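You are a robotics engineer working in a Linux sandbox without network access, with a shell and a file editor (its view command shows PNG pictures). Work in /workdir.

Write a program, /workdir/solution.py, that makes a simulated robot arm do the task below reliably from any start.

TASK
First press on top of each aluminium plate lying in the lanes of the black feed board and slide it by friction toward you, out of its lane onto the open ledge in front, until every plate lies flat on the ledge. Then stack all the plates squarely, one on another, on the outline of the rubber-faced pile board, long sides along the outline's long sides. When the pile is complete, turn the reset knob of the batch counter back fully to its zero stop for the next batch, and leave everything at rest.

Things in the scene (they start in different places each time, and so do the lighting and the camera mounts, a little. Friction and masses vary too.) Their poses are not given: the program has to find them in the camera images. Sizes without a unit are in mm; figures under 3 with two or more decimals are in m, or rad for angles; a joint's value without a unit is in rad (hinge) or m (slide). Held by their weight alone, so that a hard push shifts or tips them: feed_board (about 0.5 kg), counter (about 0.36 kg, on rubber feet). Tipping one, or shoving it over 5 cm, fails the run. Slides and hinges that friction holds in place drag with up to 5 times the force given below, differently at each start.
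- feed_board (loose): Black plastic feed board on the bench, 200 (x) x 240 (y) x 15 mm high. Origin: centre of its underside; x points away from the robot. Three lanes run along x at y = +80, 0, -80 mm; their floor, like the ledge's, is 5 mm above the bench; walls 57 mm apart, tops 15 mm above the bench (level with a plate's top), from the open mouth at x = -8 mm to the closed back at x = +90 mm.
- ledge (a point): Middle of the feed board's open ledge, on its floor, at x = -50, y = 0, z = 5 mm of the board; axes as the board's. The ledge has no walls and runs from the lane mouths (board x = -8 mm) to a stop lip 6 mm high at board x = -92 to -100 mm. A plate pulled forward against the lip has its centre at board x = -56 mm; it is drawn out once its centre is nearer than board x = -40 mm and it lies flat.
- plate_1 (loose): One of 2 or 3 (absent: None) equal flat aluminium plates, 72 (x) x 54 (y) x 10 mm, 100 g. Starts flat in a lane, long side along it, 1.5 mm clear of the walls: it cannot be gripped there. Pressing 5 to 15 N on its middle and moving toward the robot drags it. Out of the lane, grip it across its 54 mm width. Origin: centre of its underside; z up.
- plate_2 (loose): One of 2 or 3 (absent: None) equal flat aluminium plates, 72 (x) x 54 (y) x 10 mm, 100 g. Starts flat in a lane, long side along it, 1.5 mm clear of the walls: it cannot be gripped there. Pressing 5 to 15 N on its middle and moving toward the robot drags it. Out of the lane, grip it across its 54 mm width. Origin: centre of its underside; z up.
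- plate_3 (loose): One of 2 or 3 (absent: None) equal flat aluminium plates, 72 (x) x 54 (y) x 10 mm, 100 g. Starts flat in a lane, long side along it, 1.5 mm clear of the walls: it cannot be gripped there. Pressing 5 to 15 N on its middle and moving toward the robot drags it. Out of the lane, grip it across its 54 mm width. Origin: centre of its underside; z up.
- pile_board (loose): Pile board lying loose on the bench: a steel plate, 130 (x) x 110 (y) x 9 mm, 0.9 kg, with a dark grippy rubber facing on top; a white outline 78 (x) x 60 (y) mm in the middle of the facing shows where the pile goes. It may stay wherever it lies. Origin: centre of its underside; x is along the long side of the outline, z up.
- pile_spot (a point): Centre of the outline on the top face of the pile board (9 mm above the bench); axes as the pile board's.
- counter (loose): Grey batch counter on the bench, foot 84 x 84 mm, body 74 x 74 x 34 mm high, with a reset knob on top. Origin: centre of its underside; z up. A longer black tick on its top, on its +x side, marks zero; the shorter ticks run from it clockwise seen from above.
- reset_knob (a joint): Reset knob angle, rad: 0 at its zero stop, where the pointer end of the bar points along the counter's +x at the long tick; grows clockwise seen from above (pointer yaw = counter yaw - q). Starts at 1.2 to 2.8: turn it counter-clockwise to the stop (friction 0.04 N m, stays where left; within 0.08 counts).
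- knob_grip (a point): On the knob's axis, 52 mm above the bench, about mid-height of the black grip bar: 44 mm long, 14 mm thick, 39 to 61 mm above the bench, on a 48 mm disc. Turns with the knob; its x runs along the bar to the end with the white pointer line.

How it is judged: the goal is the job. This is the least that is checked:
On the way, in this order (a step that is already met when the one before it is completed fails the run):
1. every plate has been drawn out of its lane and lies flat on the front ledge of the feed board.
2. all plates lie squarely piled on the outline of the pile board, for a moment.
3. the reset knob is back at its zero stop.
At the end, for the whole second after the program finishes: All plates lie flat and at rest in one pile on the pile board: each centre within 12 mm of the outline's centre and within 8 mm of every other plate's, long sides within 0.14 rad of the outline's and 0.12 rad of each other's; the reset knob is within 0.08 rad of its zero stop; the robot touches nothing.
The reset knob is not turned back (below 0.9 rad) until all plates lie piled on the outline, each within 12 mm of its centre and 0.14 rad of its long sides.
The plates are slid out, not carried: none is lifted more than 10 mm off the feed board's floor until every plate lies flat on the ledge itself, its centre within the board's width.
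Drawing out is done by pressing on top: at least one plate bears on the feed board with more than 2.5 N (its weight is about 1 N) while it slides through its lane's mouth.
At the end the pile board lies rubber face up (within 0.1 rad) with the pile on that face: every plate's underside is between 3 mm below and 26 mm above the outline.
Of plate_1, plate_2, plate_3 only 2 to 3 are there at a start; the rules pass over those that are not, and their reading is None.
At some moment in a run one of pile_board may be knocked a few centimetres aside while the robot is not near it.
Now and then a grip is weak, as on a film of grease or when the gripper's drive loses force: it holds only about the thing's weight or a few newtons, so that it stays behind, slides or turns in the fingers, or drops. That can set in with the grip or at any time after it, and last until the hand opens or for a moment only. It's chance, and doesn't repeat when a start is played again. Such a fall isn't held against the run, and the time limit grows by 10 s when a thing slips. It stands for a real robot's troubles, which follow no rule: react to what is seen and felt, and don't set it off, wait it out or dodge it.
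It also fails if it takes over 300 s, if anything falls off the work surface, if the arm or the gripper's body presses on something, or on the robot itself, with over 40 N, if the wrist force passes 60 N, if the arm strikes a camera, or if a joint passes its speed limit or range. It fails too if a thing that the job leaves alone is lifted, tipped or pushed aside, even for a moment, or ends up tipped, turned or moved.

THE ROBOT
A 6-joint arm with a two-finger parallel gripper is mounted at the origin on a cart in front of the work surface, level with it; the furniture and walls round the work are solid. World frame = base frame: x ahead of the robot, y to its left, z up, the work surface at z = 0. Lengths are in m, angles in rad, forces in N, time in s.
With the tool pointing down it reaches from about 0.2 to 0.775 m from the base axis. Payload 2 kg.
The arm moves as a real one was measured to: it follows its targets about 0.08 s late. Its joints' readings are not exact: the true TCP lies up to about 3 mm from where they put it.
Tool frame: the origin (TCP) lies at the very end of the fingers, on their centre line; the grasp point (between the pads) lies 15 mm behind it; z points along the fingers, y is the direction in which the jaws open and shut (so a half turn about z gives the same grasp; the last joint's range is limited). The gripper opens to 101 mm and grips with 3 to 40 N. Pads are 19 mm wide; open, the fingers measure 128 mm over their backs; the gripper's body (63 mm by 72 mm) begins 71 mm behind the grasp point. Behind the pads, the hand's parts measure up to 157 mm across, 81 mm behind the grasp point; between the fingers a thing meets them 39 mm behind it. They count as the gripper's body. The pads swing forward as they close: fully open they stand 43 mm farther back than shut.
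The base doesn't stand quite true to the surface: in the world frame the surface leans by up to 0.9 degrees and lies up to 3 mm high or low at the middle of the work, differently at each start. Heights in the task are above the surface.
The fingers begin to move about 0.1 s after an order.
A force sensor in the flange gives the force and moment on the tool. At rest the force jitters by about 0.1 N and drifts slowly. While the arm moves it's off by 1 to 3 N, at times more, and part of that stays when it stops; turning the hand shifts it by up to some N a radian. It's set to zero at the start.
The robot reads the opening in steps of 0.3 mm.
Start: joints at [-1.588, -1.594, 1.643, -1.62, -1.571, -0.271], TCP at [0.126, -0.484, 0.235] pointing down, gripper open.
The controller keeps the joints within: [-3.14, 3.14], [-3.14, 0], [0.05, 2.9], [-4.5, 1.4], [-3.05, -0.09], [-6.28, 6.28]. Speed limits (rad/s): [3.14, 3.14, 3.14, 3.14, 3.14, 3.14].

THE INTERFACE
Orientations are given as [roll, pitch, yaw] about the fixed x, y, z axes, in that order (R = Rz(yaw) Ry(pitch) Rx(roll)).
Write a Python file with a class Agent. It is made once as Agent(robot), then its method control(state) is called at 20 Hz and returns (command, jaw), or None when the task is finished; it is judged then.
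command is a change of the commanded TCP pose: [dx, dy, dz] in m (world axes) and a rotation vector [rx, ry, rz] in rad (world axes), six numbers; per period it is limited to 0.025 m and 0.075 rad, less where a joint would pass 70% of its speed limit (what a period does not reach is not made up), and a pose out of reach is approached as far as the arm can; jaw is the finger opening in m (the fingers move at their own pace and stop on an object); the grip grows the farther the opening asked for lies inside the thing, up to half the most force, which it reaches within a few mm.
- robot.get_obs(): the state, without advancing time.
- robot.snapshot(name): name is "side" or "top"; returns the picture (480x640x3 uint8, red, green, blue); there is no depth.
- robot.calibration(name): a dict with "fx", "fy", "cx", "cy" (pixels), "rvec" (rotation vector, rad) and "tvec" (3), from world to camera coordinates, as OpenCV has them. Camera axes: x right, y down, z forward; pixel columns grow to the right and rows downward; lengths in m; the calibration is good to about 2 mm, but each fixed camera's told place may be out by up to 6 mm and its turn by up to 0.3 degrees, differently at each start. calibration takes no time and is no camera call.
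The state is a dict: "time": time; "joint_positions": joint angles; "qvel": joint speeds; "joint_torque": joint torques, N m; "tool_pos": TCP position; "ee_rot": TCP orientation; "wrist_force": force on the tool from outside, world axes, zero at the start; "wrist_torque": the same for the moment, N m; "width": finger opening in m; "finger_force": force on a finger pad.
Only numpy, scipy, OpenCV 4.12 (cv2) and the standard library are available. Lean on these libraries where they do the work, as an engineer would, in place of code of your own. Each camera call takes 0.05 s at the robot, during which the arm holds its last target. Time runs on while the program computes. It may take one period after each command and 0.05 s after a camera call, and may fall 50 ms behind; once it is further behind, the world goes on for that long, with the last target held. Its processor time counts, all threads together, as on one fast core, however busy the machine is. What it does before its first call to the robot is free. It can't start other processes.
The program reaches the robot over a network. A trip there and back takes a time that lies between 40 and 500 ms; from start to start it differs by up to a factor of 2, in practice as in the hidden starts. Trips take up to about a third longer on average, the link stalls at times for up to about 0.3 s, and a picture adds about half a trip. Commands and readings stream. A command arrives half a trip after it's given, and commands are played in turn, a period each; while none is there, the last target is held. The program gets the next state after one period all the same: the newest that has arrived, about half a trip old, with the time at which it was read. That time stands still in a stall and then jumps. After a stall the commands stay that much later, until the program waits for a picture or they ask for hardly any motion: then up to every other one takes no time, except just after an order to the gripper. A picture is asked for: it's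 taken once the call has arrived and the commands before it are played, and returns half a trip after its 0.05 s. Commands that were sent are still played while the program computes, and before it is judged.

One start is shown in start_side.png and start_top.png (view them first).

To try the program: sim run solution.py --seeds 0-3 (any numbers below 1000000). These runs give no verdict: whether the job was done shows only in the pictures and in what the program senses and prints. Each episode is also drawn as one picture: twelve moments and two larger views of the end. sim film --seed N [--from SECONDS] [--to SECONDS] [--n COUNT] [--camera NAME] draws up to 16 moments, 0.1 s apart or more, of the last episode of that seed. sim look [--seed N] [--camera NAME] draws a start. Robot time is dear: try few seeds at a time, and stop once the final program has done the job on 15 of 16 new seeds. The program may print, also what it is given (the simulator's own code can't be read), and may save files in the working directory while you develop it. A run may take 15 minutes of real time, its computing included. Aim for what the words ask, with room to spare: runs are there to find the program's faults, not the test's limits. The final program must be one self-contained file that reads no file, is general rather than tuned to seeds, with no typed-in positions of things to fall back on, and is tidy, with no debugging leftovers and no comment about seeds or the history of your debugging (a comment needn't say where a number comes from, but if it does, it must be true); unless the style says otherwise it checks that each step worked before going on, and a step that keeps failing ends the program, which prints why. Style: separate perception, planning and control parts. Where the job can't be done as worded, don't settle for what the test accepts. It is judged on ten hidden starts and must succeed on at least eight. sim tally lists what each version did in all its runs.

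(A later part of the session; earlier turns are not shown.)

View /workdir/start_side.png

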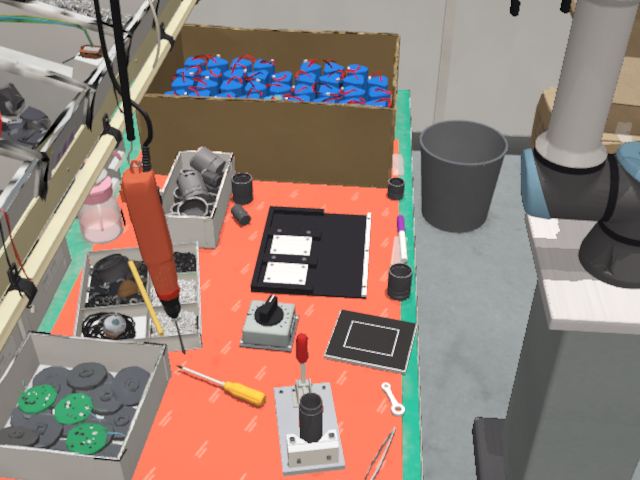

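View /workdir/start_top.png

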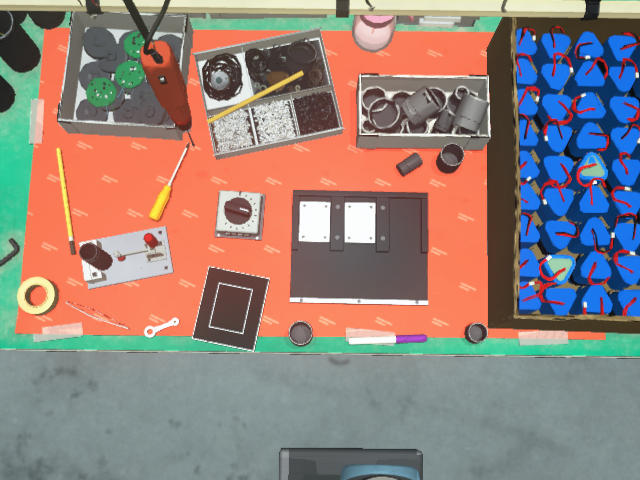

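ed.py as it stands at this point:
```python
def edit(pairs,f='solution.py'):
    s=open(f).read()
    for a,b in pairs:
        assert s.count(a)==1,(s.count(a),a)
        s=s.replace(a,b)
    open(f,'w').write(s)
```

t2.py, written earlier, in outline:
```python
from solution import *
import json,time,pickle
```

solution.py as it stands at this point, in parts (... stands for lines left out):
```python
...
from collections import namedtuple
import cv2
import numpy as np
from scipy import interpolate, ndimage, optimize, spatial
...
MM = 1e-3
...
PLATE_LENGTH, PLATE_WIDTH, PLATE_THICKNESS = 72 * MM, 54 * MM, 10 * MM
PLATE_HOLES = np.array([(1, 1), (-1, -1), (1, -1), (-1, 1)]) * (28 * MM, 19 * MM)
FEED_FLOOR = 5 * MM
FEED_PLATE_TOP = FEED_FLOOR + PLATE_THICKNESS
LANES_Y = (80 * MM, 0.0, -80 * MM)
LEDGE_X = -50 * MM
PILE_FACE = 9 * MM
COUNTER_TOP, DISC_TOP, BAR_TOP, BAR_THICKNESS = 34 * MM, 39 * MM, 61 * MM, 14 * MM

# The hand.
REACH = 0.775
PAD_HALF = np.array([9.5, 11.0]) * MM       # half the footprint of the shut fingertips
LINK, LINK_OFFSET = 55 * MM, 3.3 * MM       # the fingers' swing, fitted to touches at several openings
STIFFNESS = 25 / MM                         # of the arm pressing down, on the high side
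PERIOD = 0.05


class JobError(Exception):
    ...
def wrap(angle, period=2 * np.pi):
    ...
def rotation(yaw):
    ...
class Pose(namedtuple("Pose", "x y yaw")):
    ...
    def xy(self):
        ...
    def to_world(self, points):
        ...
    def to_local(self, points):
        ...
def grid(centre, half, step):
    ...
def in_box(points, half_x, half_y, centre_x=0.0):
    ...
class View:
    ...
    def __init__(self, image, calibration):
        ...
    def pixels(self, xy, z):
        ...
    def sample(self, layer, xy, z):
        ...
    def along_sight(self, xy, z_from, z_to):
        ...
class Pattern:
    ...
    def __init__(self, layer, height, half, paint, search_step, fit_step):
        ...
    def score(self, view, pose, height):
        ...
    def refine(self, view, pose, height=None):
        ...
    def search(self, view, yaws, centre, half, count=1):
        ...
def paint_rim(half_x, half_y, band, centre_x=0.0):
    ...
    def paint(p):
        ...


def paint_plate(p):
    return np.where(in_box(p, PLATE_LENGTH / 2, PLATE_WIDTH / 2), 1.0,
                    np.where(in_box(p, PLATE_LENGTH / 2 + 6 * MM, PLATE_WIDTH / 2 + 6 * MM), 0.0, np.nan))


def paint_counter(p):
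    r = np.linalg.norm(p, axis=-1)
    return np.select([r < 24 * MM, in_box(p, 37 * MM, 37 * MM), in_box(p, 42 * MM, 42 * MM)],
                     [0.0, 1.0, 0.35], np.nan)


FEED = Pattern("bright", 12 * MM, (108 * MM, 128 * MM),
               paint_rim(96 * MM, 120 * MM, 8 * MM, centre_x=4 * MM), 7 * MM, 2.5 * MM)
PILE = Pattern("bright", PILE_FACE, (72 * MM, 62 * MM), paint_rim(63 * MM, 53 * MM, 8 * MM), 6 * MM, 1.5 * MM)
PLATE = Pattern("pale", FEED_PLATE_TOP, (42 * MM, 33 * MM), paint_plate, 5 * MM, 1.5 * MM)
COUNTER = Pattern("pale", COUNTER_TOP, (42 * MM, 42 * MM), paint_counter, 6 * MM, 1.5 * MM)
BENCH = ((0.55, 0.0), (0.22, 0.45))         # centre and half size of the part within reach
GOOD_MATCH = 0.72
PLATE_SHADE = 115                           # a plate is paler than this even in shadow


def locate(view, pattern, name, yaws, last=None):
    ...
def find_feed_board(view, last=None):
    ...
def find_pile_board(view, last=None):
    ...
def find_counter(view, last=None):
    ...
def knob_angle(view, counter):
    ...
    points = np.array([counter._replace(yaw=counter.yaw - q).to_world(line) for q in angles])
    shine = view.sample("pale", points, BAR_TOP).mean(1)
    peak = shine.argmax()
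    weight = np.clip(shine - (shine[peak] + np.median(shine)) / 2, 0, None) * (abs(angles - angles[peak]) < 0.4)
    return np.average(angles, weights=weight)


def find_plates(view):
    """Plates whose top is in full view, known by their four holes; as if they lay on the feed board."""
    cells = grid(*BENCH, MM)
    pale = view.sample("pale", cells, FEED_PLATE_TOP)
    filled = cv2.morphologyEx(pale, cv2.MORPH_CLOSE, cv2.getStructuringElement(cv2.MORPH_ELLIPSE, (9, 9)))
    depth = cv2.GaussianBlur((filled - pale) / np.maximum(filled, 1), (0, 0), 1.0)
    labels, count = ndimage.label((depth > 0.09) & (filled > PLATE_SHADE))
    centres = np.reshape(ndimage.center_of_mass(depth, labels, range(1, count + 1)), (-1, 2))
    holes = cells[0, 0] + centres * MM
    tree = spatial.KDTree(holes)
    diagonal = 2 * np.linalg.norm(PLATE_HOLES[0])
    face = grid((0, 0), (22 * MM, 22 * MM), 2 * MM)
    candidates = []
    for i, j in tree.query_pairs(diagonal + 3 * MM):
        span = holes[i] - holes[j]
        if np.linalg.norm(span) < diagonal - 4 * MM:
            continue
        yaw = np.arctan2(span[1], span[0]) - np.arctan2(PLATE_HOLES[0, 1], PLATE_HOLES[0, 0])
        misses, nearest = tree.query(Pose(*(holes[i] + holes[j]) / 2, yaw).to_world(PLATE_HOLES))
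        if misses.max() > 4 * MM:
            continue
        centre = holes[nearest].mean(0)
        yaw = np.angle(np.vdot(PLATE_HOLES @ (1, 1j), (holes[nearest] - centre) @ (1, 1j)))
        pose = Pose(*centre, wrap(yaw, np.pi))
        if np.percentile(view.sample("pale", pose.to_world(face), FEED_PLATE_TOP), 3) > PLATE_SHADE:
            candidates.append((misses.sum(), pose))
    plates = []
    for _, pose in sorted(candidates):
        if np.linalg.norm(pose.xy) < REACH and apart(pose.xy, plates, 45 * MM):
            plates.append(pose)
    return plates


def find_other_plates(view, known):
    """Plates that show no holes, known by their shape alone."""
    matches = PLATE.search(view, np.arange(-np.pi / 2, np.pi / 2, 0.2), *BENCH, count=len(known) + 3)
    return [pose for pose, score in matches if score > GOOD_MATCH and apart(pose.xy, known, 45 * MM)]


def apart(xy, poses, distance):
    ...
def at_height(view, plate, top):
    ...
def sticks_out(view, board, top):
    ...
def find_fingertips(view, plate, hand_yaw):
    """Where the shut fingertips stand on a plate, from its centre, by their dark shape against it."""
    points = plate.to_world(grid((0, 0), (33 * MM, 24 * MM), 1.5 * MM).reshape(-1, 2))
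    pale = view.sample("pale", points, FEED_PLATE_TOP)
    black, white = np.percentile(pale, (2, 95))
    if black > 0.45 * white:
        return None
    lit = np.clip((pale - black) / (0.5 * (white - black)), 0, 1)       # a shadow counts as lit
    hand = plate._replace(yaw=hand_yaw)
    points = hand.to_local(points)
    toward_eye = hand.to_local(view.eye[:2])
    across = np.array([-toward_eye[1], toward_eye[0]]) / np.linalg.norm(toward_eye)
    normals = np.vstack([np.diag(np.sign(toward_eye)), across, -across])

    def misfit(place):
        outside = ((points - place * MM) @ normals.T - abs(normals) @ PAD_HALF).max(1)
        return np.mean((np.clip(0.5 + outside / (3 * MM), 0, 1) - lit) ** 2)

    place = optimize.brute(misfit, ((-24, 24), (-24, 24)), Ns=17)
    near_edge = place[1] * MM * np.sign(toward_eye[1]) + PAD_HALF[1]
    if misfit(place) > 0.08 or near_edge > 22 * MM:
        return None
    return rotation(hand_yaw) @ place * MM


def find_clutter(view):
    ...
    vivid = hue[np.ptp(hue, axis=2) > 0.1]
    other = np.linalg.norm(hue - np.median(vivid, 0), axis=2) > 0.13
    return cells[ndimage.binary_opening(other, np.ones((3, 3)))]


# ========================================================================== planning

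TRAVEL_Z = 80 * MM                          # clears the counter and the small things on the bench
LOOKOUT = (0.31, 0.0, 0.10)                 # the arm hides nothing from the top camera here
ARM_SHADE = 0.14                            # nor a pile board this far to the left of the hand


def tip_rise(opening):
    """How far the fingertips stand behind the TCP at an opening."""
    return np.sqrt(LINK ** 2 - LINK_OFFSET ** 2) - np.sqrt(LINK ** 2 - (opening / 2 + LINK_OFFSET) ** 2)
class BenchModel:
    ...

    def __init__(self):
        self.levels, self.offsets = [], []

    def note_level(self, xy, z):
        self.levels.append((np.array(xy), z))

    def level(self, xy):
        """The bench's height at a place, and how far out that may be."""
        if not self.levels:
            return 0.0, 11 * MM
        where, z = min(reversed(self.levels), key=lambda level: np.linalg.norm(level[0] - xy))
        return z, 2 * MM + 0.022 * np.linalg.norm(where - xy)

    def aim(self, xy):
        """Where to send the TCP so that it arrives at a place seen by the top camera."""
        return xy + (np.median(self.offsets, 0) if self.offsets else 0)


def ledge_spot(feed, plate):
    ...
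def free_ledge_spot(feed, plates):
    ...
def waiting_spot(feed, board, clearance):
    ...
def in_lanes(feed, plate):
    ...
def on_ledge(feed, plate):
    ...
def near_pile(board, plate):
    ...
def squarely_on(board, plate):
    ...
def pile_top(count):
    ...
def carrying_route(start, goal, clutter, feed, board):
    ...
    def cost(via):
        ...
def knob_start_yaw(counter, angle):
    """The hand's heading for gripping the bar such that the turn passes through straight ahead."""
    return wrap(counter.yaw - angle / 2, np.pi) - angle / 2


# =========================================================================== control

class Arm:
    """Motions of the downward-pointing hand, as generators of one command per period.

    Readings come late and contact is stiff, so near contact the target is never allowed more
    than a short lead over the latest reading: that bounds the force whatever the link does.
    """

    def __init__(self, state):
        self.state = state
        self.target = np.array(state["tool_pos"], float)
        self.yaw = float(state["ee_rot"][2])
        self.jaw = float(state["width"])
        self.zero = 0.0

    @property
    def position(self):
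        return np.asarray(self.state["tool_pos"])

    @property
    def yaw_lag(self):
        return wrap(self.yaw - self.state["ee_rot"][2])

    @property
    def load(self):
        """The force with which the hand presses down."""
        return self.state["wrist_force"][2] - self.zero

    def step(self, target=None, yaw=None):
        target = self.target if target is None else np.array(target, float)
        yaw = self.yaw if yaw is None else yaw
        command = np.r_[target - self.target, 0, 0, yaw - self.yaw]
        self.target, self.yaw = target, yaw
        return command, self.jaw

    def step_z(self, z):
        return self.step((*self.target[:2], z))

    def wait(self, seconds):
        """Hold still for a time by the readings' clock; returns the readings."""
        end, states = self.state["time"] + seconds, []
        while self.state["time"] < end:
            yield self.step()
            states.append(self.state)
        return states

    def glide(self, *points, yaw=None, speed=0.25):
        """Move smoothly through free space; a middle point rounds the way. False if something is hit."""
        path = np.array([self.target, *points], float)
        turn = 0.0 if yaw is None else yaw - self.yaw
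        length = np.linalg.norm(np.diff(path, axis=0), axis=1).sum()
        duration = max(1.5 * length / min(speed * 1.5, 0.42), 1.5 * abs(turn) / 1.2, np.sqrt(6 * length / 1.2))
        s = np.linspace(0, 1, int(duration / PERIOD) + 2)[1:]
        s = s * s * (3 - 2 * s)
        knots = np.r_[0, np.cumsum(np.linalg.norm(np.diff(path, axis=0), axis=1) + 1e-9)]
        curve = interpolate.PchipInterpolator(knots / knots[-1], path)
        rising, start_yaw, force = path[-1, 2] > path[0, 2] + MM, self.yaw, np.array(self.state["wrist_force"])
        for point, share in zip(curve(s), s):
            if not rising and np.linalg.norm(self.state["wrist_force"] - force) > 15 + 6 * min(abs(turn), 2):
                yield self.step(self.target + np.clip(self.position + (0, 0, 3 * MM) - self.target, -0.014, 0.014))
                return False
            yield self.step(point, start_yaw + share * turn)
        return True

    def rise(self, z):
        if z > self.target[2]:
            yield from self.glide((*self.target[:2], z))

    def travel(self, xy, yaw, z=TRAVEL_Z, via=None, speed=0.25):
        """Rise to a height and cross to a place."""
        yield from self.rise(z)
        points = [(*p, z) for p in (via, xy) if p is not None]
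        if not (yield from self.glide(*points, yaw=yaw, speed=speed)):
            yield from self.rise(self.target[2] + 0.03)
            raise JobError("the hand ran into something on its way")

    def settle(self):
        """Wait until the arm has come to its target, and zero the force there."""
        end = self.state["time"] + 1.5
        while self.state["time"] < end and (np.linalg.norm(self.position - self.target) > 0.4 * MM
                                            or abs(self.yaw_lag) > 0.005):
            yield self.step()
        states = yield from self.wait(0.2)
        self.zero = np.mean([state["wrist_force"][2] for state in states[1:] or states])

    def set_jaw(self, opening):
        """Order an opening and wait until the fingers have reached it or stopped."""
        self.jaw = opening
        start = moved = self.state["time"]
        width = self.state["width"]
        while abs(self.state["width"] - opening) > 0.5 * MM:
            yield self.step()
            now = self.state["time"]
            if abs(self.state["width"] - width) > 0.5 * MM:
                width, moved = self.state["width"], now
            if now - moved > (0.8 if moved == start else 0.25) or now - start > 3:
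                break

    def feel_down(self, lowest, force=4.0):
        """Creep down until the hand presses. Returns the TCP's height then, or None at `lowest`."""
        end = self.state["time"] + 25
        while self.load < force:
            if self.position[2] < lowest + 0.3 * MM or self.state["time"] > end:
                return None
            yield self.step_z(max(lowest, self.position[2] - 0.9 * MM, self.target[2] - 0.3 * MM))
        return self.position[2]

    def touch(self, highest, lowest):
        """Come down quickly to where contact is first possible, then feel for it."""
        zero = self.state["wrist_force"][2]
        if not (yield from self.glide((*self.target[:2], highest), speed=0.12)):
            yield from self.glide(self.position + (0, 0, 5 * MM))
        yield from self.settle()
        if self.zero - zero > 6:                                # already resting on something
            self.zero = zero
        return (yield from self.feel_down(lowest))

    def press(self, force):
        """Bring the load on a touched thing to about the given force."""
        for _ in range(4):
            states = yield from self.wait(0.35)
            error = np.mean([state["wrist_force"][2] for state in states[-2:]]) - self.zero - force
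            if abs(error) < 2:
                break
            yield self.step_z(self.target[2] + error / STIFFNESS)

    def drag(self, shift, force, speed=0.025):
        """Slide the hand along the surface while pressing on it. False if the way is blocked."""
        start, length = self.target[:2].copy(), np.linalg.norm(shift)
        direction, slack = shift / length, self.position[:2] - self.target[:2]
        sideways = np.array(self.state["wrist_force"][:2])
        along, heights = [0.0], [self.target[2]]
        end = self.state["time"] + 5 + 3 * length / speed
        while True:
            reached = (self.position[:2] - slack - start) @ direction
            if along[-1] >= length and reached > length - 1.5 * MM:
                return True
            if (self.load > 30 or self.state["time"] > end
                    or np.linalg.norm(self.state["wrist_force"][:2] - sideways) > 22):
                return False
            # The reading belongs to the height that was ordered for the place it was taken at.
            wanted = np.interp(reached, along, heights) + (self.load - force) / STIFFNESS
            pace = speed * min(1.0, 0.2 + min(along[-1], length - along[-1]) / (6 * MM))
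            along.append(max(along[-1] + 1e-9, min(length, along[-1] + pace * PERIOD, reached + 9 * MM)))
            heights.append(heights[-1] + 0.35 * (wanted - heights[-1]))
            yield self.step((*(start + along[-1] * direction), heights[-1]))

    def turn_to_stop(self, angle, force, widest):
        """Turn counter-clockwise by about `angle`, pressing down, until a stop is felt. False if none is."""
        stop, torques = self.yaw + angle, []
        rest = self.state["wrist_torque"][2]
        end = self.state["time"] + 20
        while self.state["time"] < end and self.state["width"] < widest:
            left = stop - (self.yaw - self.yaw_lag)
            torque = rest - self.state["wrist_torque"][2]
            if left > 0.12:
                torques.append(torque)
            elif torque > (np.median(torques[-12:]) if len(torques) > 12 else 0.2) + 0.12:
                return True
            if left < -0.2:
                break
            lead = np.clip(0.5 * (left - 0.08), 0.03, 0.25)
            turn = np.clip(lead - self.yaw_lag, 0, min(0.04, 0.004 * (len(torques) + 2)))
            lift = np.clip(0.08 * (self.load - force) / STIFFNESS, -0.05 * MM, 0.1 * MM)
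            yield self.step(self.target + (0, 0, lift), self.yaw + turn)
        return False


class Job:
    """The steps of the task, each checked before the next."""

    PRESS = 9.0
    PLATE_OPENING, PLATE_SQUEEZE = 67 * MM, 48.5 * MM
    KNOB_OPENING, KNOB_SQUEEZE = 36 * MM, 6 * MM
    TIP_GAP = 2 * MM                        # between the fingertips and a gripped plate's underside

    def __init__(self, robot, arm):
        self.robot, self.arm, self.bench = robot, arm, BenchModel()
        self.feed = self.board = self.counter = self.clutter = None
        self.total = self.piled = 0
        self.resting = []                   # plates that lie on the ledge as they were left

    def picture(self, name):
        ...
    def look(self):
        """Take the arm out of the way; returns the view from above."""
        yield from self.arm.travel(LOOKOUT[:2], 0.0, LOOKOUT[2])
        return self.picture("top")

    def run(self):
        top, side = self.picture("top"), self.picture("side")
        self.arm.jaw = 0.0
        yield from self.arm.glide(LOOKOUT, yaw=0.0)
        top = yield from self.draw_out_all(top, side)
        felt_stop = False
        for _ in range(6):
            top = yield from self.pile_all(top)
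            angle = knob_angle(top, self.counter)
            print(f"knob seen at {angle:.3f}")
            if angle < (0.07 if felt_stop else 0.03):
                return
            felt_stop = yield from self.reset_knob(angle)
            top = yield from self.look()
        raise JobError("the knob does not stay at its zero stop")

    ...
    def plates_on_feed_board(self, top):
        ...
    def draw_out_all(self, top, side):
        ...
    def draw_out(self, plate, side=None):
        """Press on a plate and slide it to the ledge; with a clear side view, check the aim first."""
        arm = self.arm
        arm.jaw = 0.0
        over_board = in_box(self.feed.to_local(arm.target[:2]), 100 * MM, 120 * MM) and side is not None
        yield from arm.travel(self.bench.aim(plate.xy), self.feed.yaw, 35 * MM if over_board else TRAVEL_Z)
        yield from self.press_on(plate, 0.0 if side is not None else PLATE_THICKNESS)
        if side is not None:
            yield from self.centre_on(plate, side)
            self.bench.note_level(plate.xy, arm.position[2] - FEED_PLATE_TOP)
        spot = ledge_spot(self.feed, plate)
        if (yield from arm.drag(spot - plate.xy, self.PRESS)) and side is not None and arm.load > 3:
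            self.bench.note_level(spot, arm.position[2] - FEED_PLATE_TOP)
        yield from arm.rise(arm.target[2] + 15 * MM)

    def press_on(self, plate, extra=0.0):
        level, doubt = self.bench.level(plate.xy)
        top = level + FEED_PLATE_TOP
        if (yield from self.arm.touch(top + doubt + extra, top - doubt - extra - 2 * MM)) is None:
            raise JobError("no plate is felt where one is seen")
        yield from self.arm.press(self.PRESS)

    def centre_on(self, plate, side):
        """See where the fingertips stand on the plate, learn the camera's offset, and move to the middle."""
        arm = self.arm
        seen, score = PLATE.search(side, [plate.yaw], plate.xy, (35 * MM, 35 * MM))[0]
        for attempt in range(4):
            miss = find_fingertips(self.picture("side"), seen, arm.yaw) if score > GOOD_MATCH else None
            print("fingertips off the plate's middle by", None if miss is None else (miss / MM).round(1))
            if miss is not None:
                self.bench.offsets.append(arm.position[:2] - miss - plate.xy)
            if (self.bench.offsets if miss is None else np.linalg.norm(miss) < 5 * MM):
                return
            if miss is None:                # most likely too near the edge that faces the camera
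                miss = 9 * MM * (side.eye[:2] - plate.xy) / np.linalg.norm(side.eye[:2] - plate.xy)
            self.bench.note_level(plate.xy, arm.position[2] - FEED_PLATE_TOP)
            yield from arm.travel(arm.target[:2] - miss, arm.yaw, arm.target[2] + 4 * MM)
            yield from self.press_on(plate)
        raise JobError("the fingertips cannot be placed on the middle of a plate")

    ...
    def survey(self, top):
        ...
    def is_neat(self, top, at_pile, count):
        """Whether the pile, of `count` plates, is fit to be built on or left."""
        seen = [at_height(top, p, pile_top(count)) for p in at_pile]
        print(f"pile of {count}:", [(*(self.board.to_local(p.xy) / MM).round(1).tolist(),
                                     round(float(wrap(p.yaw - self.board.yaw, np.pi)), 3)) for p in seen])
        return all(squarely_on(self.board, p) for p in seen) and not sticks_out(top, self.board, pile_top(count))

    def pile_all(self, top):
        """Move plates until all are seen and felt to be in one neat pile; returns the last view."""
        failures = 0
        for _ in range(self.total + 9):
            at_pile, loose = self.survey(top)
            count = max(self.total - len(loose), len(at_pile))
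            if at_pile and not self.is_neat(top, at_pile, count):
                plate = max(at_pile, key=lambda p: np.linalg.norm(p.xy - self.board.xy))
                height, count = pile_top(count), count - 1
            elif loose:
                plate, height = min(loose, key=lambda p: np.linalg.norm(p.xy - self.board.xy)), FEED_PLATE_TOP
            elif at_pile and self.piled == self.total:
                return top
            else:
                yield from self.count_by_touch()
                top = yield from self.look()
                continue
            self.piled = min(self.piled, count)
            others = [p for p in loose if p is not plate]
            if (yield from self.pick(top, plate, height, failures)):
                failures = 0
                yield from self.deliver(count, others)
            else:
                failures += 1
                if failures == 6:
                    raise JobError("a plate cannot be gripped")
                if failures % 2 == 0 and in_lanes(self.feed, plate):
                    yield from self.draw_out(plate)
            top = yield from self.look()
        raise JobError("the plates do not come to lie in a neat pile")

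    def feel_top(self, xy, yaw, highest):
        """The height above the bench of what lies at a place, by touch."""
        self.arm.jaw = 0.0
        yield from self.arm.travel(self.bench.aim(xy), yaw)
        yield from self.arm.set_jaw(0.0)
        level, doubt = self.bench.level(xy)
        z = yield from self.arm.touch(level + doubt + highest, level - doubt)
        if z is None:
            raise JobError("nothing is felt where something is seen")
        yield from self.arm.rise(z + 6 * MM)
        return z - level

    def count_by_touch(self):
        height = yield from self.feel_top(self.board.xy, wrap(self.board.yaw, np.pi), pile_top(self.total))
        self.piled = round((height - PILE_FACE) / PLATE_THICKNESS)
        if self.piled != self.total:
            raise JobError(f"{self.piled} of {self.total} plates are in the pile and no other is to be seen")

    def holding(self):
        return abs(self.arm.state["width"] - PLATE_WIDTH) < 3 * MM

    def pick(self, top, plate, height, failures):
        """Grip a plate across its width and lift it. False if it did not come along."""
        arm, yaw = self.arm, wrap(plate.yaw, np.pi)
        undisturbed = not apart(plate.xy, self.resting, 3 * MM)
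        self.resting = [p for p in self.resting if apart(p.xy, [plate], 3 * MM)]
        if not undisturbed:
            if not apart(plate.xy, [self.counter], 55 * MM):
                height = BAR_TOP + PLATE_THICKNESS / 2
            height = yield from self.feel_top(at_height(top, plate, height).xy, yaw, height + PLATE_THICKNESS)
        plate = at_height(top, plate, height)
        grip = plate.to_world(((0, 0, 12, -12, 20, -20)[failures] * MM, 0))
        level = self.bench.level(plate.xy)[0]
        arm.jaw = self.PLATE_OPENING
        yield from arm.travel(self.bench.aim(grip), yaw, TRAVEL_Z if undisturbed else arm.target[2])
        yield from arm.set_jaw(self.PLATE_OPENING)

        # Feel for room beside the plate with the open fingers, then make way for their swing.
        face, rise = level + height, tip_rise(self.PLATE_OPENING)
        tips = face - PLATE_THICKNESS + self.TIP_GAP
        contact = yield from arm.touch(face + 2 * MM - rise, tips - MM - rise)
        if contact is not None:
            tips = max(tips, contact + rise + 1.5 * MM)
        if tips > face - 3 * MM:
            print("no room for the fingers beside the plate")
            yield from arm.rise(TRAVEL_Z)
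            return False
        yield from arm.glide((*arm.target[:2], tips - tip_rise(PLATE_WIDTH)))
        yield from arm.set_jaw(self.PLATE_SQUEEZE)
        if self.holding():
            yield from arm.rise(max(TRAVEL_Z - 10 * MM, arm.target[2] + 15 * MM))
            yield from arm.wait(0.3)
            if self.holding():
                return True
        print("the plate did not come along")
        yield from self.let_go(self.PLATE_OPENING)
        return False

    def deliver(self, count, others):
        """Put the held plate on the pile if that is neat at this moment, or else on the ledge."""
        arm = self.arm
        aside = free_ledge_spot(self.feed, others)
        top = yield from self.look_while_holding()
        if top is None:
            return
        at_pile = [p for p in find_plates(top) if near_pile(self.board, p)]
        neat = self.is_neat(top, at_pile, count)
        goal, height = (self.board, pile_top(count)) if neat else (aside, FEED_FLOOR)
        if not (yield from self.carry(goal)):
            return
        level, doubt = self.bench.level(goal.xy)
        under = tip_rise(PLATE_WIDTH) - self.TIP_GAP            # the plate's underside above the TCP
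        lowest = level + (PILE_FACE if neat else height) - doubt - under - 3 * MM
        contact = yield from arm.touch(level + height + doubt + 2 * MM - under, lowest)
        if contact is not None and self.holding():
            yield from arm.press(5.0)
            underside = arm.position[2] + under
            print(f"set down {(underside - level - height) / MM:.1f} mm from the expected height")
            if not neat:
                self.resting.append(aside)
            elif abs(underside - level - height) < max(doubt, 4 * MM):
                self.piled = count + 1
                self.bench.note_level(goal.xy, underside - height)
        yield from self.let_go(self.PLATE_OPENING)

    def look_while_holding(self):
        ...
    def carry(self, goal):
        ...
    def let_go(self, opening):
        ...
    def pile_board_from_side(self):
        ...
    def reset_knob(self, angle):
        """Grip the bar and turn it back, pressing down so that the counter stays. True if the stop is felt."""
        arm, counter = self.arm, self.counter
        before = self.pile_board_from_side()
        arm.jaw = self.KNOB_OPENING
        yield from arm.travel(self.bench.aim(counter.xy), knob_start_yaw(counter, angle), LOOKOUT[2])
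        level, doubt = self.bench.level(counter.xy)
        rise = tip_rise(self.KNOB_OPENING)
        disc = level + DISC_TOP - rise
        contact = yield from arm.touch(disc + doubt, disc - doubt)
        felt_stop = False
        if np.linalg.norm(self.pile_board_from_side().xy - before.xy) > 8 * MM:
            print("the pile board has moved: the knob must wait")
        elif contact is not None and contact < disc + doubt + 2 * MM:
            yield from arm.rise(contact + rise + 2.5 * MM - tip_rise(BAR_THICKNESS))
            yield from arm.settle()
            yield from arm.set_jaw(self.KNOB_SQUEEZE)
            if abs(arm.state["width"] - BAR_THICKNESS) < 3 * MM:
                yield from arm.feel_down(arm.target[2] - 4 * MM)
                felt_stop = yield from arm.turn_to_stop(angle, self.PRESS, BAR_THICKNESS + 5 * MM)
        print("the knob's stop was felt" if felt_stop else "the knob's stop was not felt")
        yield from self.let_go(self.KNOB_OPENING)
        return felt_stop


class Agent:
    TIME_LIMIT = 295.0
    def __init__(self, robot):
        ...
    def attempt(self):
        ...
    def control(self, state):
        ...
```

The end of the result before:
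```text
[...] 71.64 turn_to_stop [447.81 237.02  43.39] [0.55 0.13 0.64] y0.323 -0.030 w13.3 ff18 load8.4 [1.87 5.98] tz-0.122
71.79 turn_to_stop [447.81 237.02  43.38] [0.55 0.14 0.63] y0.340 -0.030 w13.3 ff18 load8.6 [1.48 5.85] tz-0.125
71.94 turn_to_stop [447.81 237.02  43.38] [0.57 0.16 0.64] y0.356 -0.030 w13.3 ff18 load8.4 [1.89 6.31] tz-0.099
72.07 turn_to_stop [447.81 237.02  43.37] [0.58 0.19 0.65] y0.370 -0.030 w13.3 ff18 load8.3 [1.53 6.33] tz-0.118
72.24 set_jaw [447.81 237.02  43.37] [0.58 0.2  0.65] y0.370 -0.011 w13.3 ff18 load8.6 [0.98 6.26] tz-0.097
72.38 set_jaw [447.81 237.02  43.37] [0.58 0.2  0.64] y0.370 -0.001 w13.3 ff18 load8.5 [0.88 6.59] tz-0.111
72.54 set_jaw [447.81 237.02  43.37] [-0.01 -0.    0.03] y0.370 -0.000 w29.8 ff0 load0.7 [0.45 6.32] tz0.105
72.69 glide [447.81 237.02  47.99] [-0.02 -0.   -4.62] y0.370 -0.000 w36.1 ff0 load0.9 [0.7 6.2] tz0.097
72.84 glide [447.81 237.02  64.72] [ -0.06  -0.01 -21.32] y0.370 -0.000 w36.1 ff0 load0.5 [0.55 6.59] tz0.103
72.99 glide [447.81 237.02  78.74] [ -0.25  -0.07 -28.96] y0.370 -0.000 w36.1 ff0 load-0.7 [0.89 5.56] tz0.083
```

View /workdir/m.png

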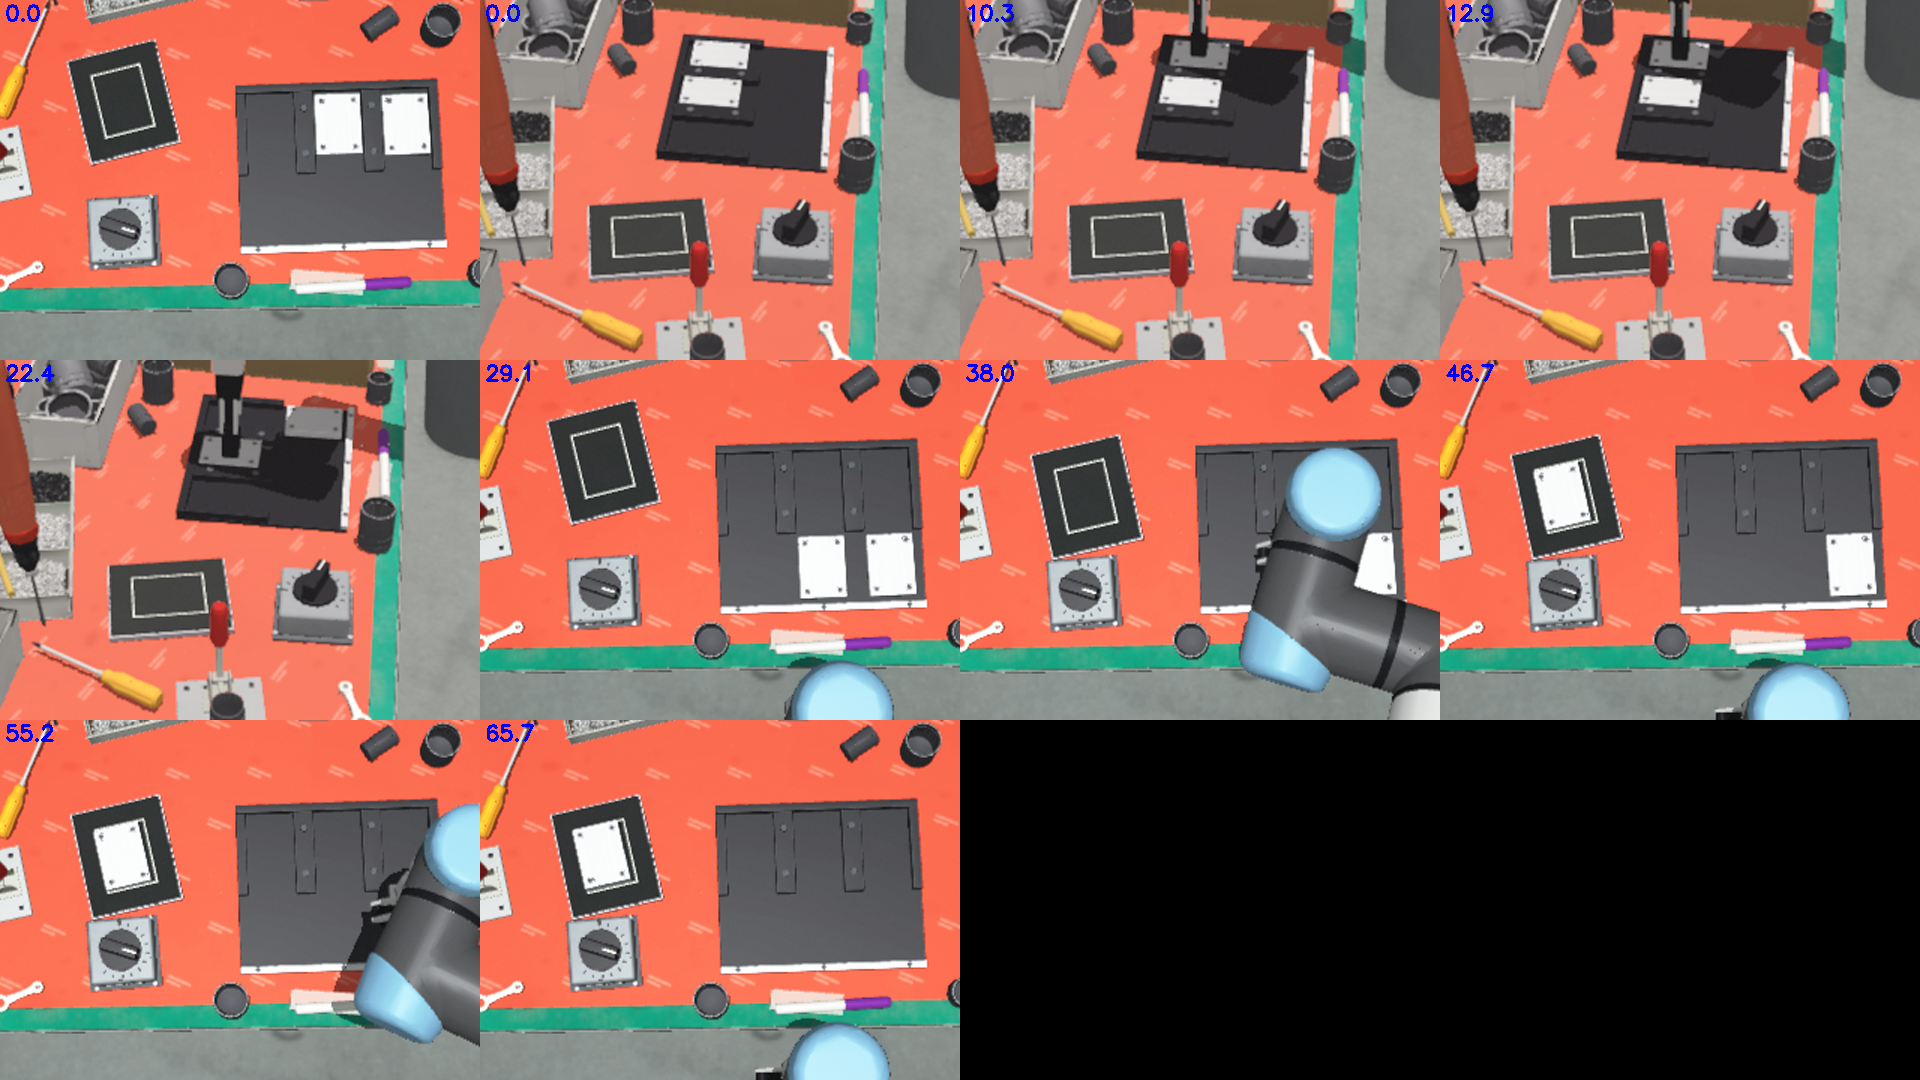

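```bash
cd /workdir; cat > t3.py <<'E'
from solution import *
import pickle,sys
o=[]
for tag in sys.argv[1:]:
    log,ims,cal=pickle.load(open(f'logs/{tag}.pk','rb'))
    tops=[(t,View(im,cal[n])) for t,n,im in ims if n=='top']
    for t,v in (tops[0],tops[-1]):
        c=find_counter(v);print(tag,round(t,1),np.round(c,4),round(knob_angle(v,c),3))
    for t,v in tops[-3:]:
        b=find_pile_board(v)
        o.append(v.sample('pale',b.to_world(grid((0,0),(.05,.05),.0003)),.02))
    o.append(v.sample('pale',c.to_world(grid((0,0),(.05,.05),.0003)),.061))
cv2.imwrite('z.png',np.vstack([np.hstack(o[i:i+4]) for i in range(0,len(o),4)]))
E
python3 t3.py 398 4427 71308 56903
```

View /workdir/z.png

```text
398 0.0 [0.4639 0.2319 0.0529] 1.995
398 65.7 [0.4626 0.2318 0.0701] 1.983
4427 0.0 [ 0.6395  0.251  -0.0862] 2.768
4427 103.9 [0.6415 0.2553 0.1228] 0.003
71308 0.0 [0.444  0.243  0.1471] 1.651
71308 74.6 [0.4473 0.2467 0.3744] 0.028
56903 0.0 [0.4593 0.2345 0.2475] 1.96
56903 286.7 [0.4593 0.2345 0.2479] 1.958
[ WARN:0@14.011] global loadsave.cpp:1063 imwrite_ Unsupported depth image for selected encoder is fallbacked to CV_8U.
```

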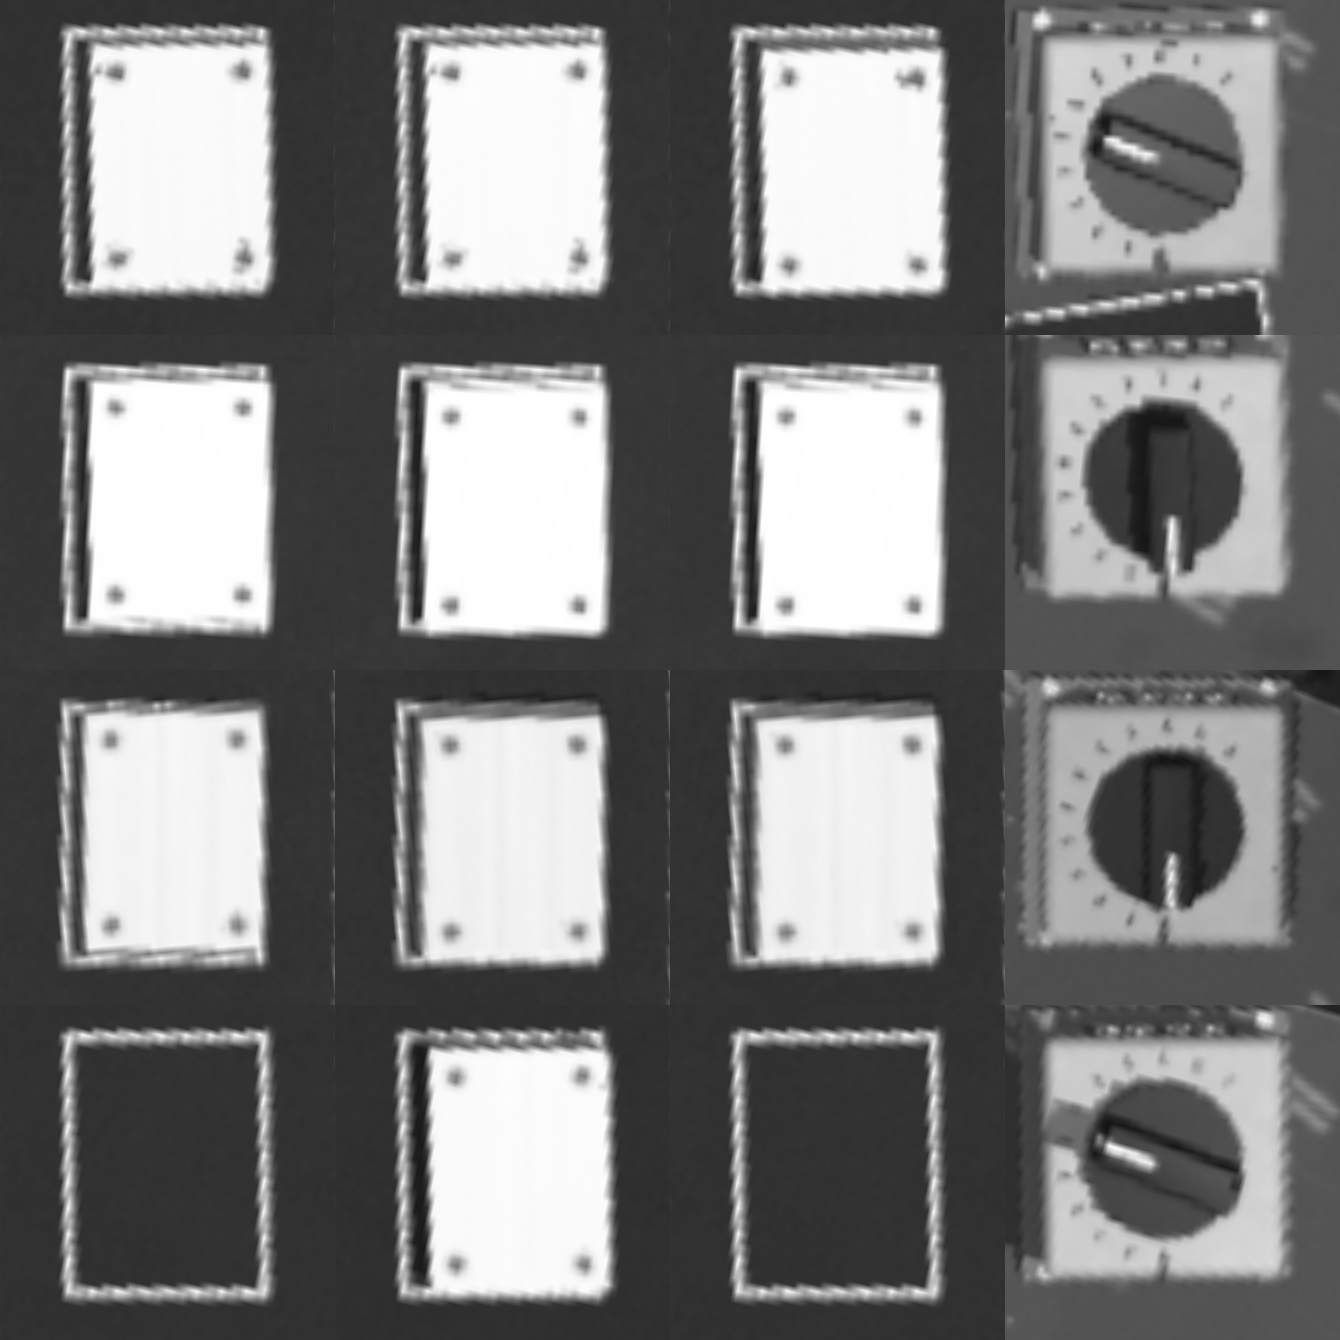

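```bash
cd /workdir; python3 - <<'E'
from ed import edit
s=open('solution.py').read()
def between(a,b): i=s.index(a); return s[i:s.index(b,i)]
edit([
(between('def find_plates(view):','def find_other_plates'),'''def find_holes(view):
    """Small dark spots with pale metal all round them."""
    cells = grid(*BENCH, MM)
    pale = cv2.GaussianBlur(view.sample("pale", cells, FEED_PLATE_TOP), (0, 0), 1.2)
    darkest = pale == cv2.erode(pale, np.ones((7, 7)))
    spots, shades = cells[darkest], pale[darkest]
    ring = 5 * MM * np.array([rotation(a)[:, 0] for a in np.arange(16) * np.pi / 8])
    around = np.percentile(view.sample("pale", spots[:, None] + ring, FEED_PLATE_TOP), 25, axis=1)
    return spots[(around > PLATE_SHADE) & (shades < 0.92 * around)]


def find_plates(view):
    """Plates whose top is in full view, known by their four holes; as if they lay on the feed board."""
    holes = find_holes(view)
    tree = spatial.KDTree(holes)
    diagonal = 2 * np.linalg.norm(PLATE_HOLES[0])
    candidates = []
    for i, j in tree.query_pairs(diagonal + 4 * MM):
        span = holes[i] - holes[j]
        if np.linalg.norm(span) < diagonal - 4 * MM:
            continue
        yaw = np.arctan2(span[1], span[0]) - np.arctan2(PLATE_HOLES[0, 1], PLATE_HOLES[0, 0])
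        pose = Pose(*(holes[i] + holes[j]) / 2, yaw)
        miss = tree.query(pose.to_world(PLATE_HOLES))[0].max()
        if miss < 4 * MM and np.linalg.norm(pose.xy) < REACH:
            face = view.sample("pale", pose.to_world(PLATE_FACE.points), FEED_PLATE_TOP)
            if np.percentile(face, 5) > PLATE_SHADE:
                candidates.append((miss, pose))
    plates = []
    for _, pose in sorted(candidates):
        if apart(pose.xy, plates, 45 * MM):
            plates.append(PLATE_FACE.refine(view, pose)[0])
    return plates


'''),
('''def paint_counter(p):''','''def paint_plate_face(p):
    in_hole = np.linalg.norm(abs(p) - PLATE_HOLES[0], axis=-1) < 2.2 * MM
    return np.where(in_hole, 0.0, 1.0)


def paint_counter(p):'''),
('COUNTER = Pattern','PLATE_FACE = Pattern("pale", FEED_PLATE_TOP, (32 * MM, 23 * MM), paint_plate_face, MM, MM)\nCOUNTER = Pattern'),
('PAD_HALF = np.array([9.5, 11.0]) * MM       # half the footprint of the shut fingertips','PAD_HALF = np.array([9.5, 7.5]) * MM        # half the footprint of the shut fingertips, as the side view shows it'),
('near_edge > 22 * MM','near_edge > 21 * MM'),
('''        return xy + (np.median(self.offsets, 0) if self.offsets else 0)
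''','''        if not self.offsets:
            return xy
        places, offsets = np.array(self.offsets).transpose(1, 0, 2)
        return xy + np.average(offsets, 0, weights=1 / (np.sum((places - xy) ** 2, 1) + 0.04 ** 2))
'''),
('''    def level(self''','''    def note_offset(self, seen, tcp):
        """The hand was seen at one place while the robot put it at another."""
        self.offsets.append((seen, tcp - seen))

    def level(self'''),
('self.bench.offsets.append(arm.position[:2] - miss - plate.xy)','self.bench.note_offset(plate.xy + miss, arm.position[:2])'),
('TRAVEL_Z = 80 * MM     ','TRAVEL_Z = 90 * MM     '),
('LOOKOUT = (0.31, 0.0, 0.10)                 #','CARRY_Z = 70 * MM                           # the same with the fingertips drawn back round a plate\nLOOKOUT = (0.31, 0.0)                       #'),
('self.arm.travel(LOOKOUT[:2], 0.0, LOOKOUT[2])','self.arm.travel(LOOKOUT, 0.0)'),
('self.arm.glide(LOOKOUT, yaw=0.0)','self.arm.travel(LOOKOUT, 0.0, self.arm.target[2])'),
(', knob_start_yaw(counter, angle), LOOKOUT[2])',', knob_start_yaw(counter, angle))'),
('max(TRAVEL_Z - 10 * MM,','max(CARRY_Z,'),
('def touch(self, highest, lowest):','def touch(self, highest, lowest, force=4.0):'),
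('self.feel_down(lowest))','self.feel_down(lowest, force))'),
(between('    def turn_to_stop','class Job'),'''    def turn_to_stop(self, angle, force, widest):
        """Turn counter-clockwise by about `angle`, pressing down, until the torque steps up.

        Returns whether it did; not if the fingers are forced open or the turn goes too far.
        """
        start, turns, torques = self.yaw, [], []
        end = self.state["time"] + 20
        while self.state["time"] < end and self.state["width"] < widest:
            turned = self.yaw - self.yaw_lag - start
            turns.append(turned)
            torques.append(-self.state["wrist_torque"][2])
            running = [t for a, t in zip(turns, torques) if max(0.05, turned - 0.2) < a < turned - 0.04]
            if turned > angle - 0.1 and len(running) > 2 and min(torques[-3:]) > np.median(running) + 0.06:
                return True
            if turned > angle + 0.3:
                break
            lead = np.clip(0.5 * (angle - turned), 0.04, 0.25)
            turn = np.clip(lead - self.yaw_lag, 0, min(0.04, 0.004 * len(turns)))
            lift = np.clip(0.08 * (self.load - force) / STIFFNESS, -0.05 * MM, 0.1 * MM)
            yield self.step(self.target + (0, 0, lift), self.yaw + turn)
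        return False


'''),
('    PRESS = 9.0\n','    PLATE_PRESS, KNOB_PRESS = 9.0, 16.0\n'),
('spot - plate.xy, self.PRESS','spot - plate.xy, self.PLATE_PRESS'),
('press(self.PRESS)','press(self.PLATE_PRESS)'),
('''                felt_stop = yield from arm.turn_to_stop(angle, self.PRESS,''','''                yield from arm.press(self.KNOB_PRESS)
                felt_stop = yield from arm.turn_to_stop(angle, self.KNOB_PRESS,'''),
('''        felt_stop = False
        for _ in range(6):''','''        felt_stop = False
        for attempt in range(6):'''),
('if angle < (0.07 if felt_stop else 0.03):','if angle < (0.06 if felt_stop or attempt > 1 else 0.03):'),
(between('    def pile_all(','            self.piled = min('),'''    def pile_all(self, top):
        """Move plates until all are in one neat pile; returns the view that shows it."""
        failures = 0
        for _ in range(self.total + 9):
            at_pile, loose = self.survey(top)
            count = max(self.total - len(loose), len(at_pile))
            self.learn_from_placing(top, at_pile, count)
            neat = self.is_neat(top, at_pile, count)
            if at_pile and not neat and apart(self.board.xy, loose, 0.11):
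                plate = max(at_pile, key=lambda p: np.linalg.norm(p.xy - self.board.xy))
                height, count = pile_top(count), count - 1
            elif loose:
                plate, height = min(loose, key=lambda p: np.linalg.norm(p.xy - self.board.xy)), FEED_PLATE_TOP
            elif not neat:
                raise JobError("the pile is untidy, but its top plate cannot be made out")
            elif self.piled == self.total:
                return top
            else:
                yield from self.count_by_touch()
                top = yield from self.look()
                continue
'''),
('''    def feel_top(self''','''    def learn_from_placing(self, top, at_pile, count):
        """The jaws centre a plate, so where it came to lie shows how far sideways the aim was out."""
        placed, self.placed = self.placed, None
        if placed is None or len(at_pile) != 1:
            return
        board, tcp = placed
        miss = board.to_local(at_height(top, at_pile[0], pile_top(count)).xy)
        if np.linalg.norm(board.xy - self.board.xy) < 1.5 * MM and np.linalg.norm(miss) < 8 * MM:
            self.bench.note_offset(board.to_world((0, miss[1])), tcp)

    def feel_top(self'''),
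('''as they were left
''','''as they were left
        self.placed = None                  # the pile board's pose and the TCP's place at the last set-down
'''),
(between('    def count_by_touch','    def holding'),'''    def count_by_touch(self):
        """Make sure that a plate that went out of sight lies in the pile, by the pile's height."""
        yaw = wrap(self.board.yaw, np.pi)
        top = yield from self.feel_top(self.board.xy, yaw, pile_top(self.total))
        face = yield from self.feel_top(self.board.to_world((54 * MM, 0)), yaw, PILE_FACE)
        self.piled = round((top - face) / PLATE_THICKNESS)
        if self.piled != self.total:
            raise JobError(f"{self.piled} of {self.total} plates are in the pile and no other is to be seen")

'''),
('return abs(self.arm.state["width"] - PLATE_WIDTH) < 3 * MM','return abs(self.arm.state["width"] - PLATE_WIDTH) < 3.5 * MM'),
(between('        contact = yield from arm.touch(level + height + doubt','        yield from self.let_go(self.PLATE_OPENING)\n\n    def look_while'),'''        highest = level + height + doubt - under + 4 * MM       # it may have slid down in the fingers
        contact = yield from arm.touch(highest, lowest, force=7.0)
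        if contact is None or not self.holding():
            print("the plate was not set down as it should be")
        elif neat:
            self.piled, self.placed = count + 1, (goal, arm.target[:2].copy())
        else:
            self.resting.append(aside)
'''),
])
E
sed -i "s/np.array(s.job.bench.offsets)\*1e3/np.array([o for _,o in s.job.bench.offsets])*1e3/" wrap.txt
cat > t4.py <<'E'
from solution import *
from t2 import views
import pickle,sys,time,glob
print([len(find_plates(views(s)['top'])) for s in range(20)])
for f in sorted(glob.glob('logs/*.pk')):
    log,ims,cal=pickle.load(open(f,'rb'));r=[]
    for t,n,im in ims:
        if n=='top':
            v=View(im,cal[n]);t0=time.time();P=find_plates(v);r.append((round(t),len(P),[round(float(PLATE_FACE.score(v,p,.015)),2) for p in P]))
    print(f,r[:9],round(time.time()-t0,2),len(find_holes(v)))
E
python3 t4.py
```

```text
[2, 2, 3, 2, 3, 3, 2, 3, 2, 3, 3, 3, 3, 3, 3, 2, 2, 3, 2, 3]
logs/398.pk [(0, 2, [0.87, 0.91]), (29, 2, [0.93, 0.88]), (38, 0, []), (47, 2, [0.91, 0.88]), (55, 1, [0.92]), (66, 1, [0.89])] 0.1 58
logs/4427.pk [(0, 2, [0.95, 0.95]), (26, 2, [0.96, 0.96]), (35, 0, []), (43, 2, [0.95, 0.97]), (58, 0, []), (65, 2, [0.95, 0.96]), (79, 1, [0.96]), (86, 1, [0.94]), (104, 1, [0.94])] 0.11 53
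logs/56903.pk [(0, 3, [0.94, 0.94, 0.94]), (36, 3, [0.94, 0.95, 0.94]), (45, 0, []), (53, 3, [0.93, 0.94, 0.95]), (69, 0, []), (78, 3, [0.93, 0.94, 0.95]), (93, 0, []), (102, 3, [0.93, 0.94, 0.95]), (118, 0, [])] 0.08 36
logs/71308.pk [(0, 2, [0.93, 0.93]), (27, 2, [0.94, 0.94]), (35, 1, [0.94]), (44, 2, [0.94, 0.92]), (51, 1, [0.93]), (60, 1, [0.93]), (75, 1, [0.93])] 0.17 49
```

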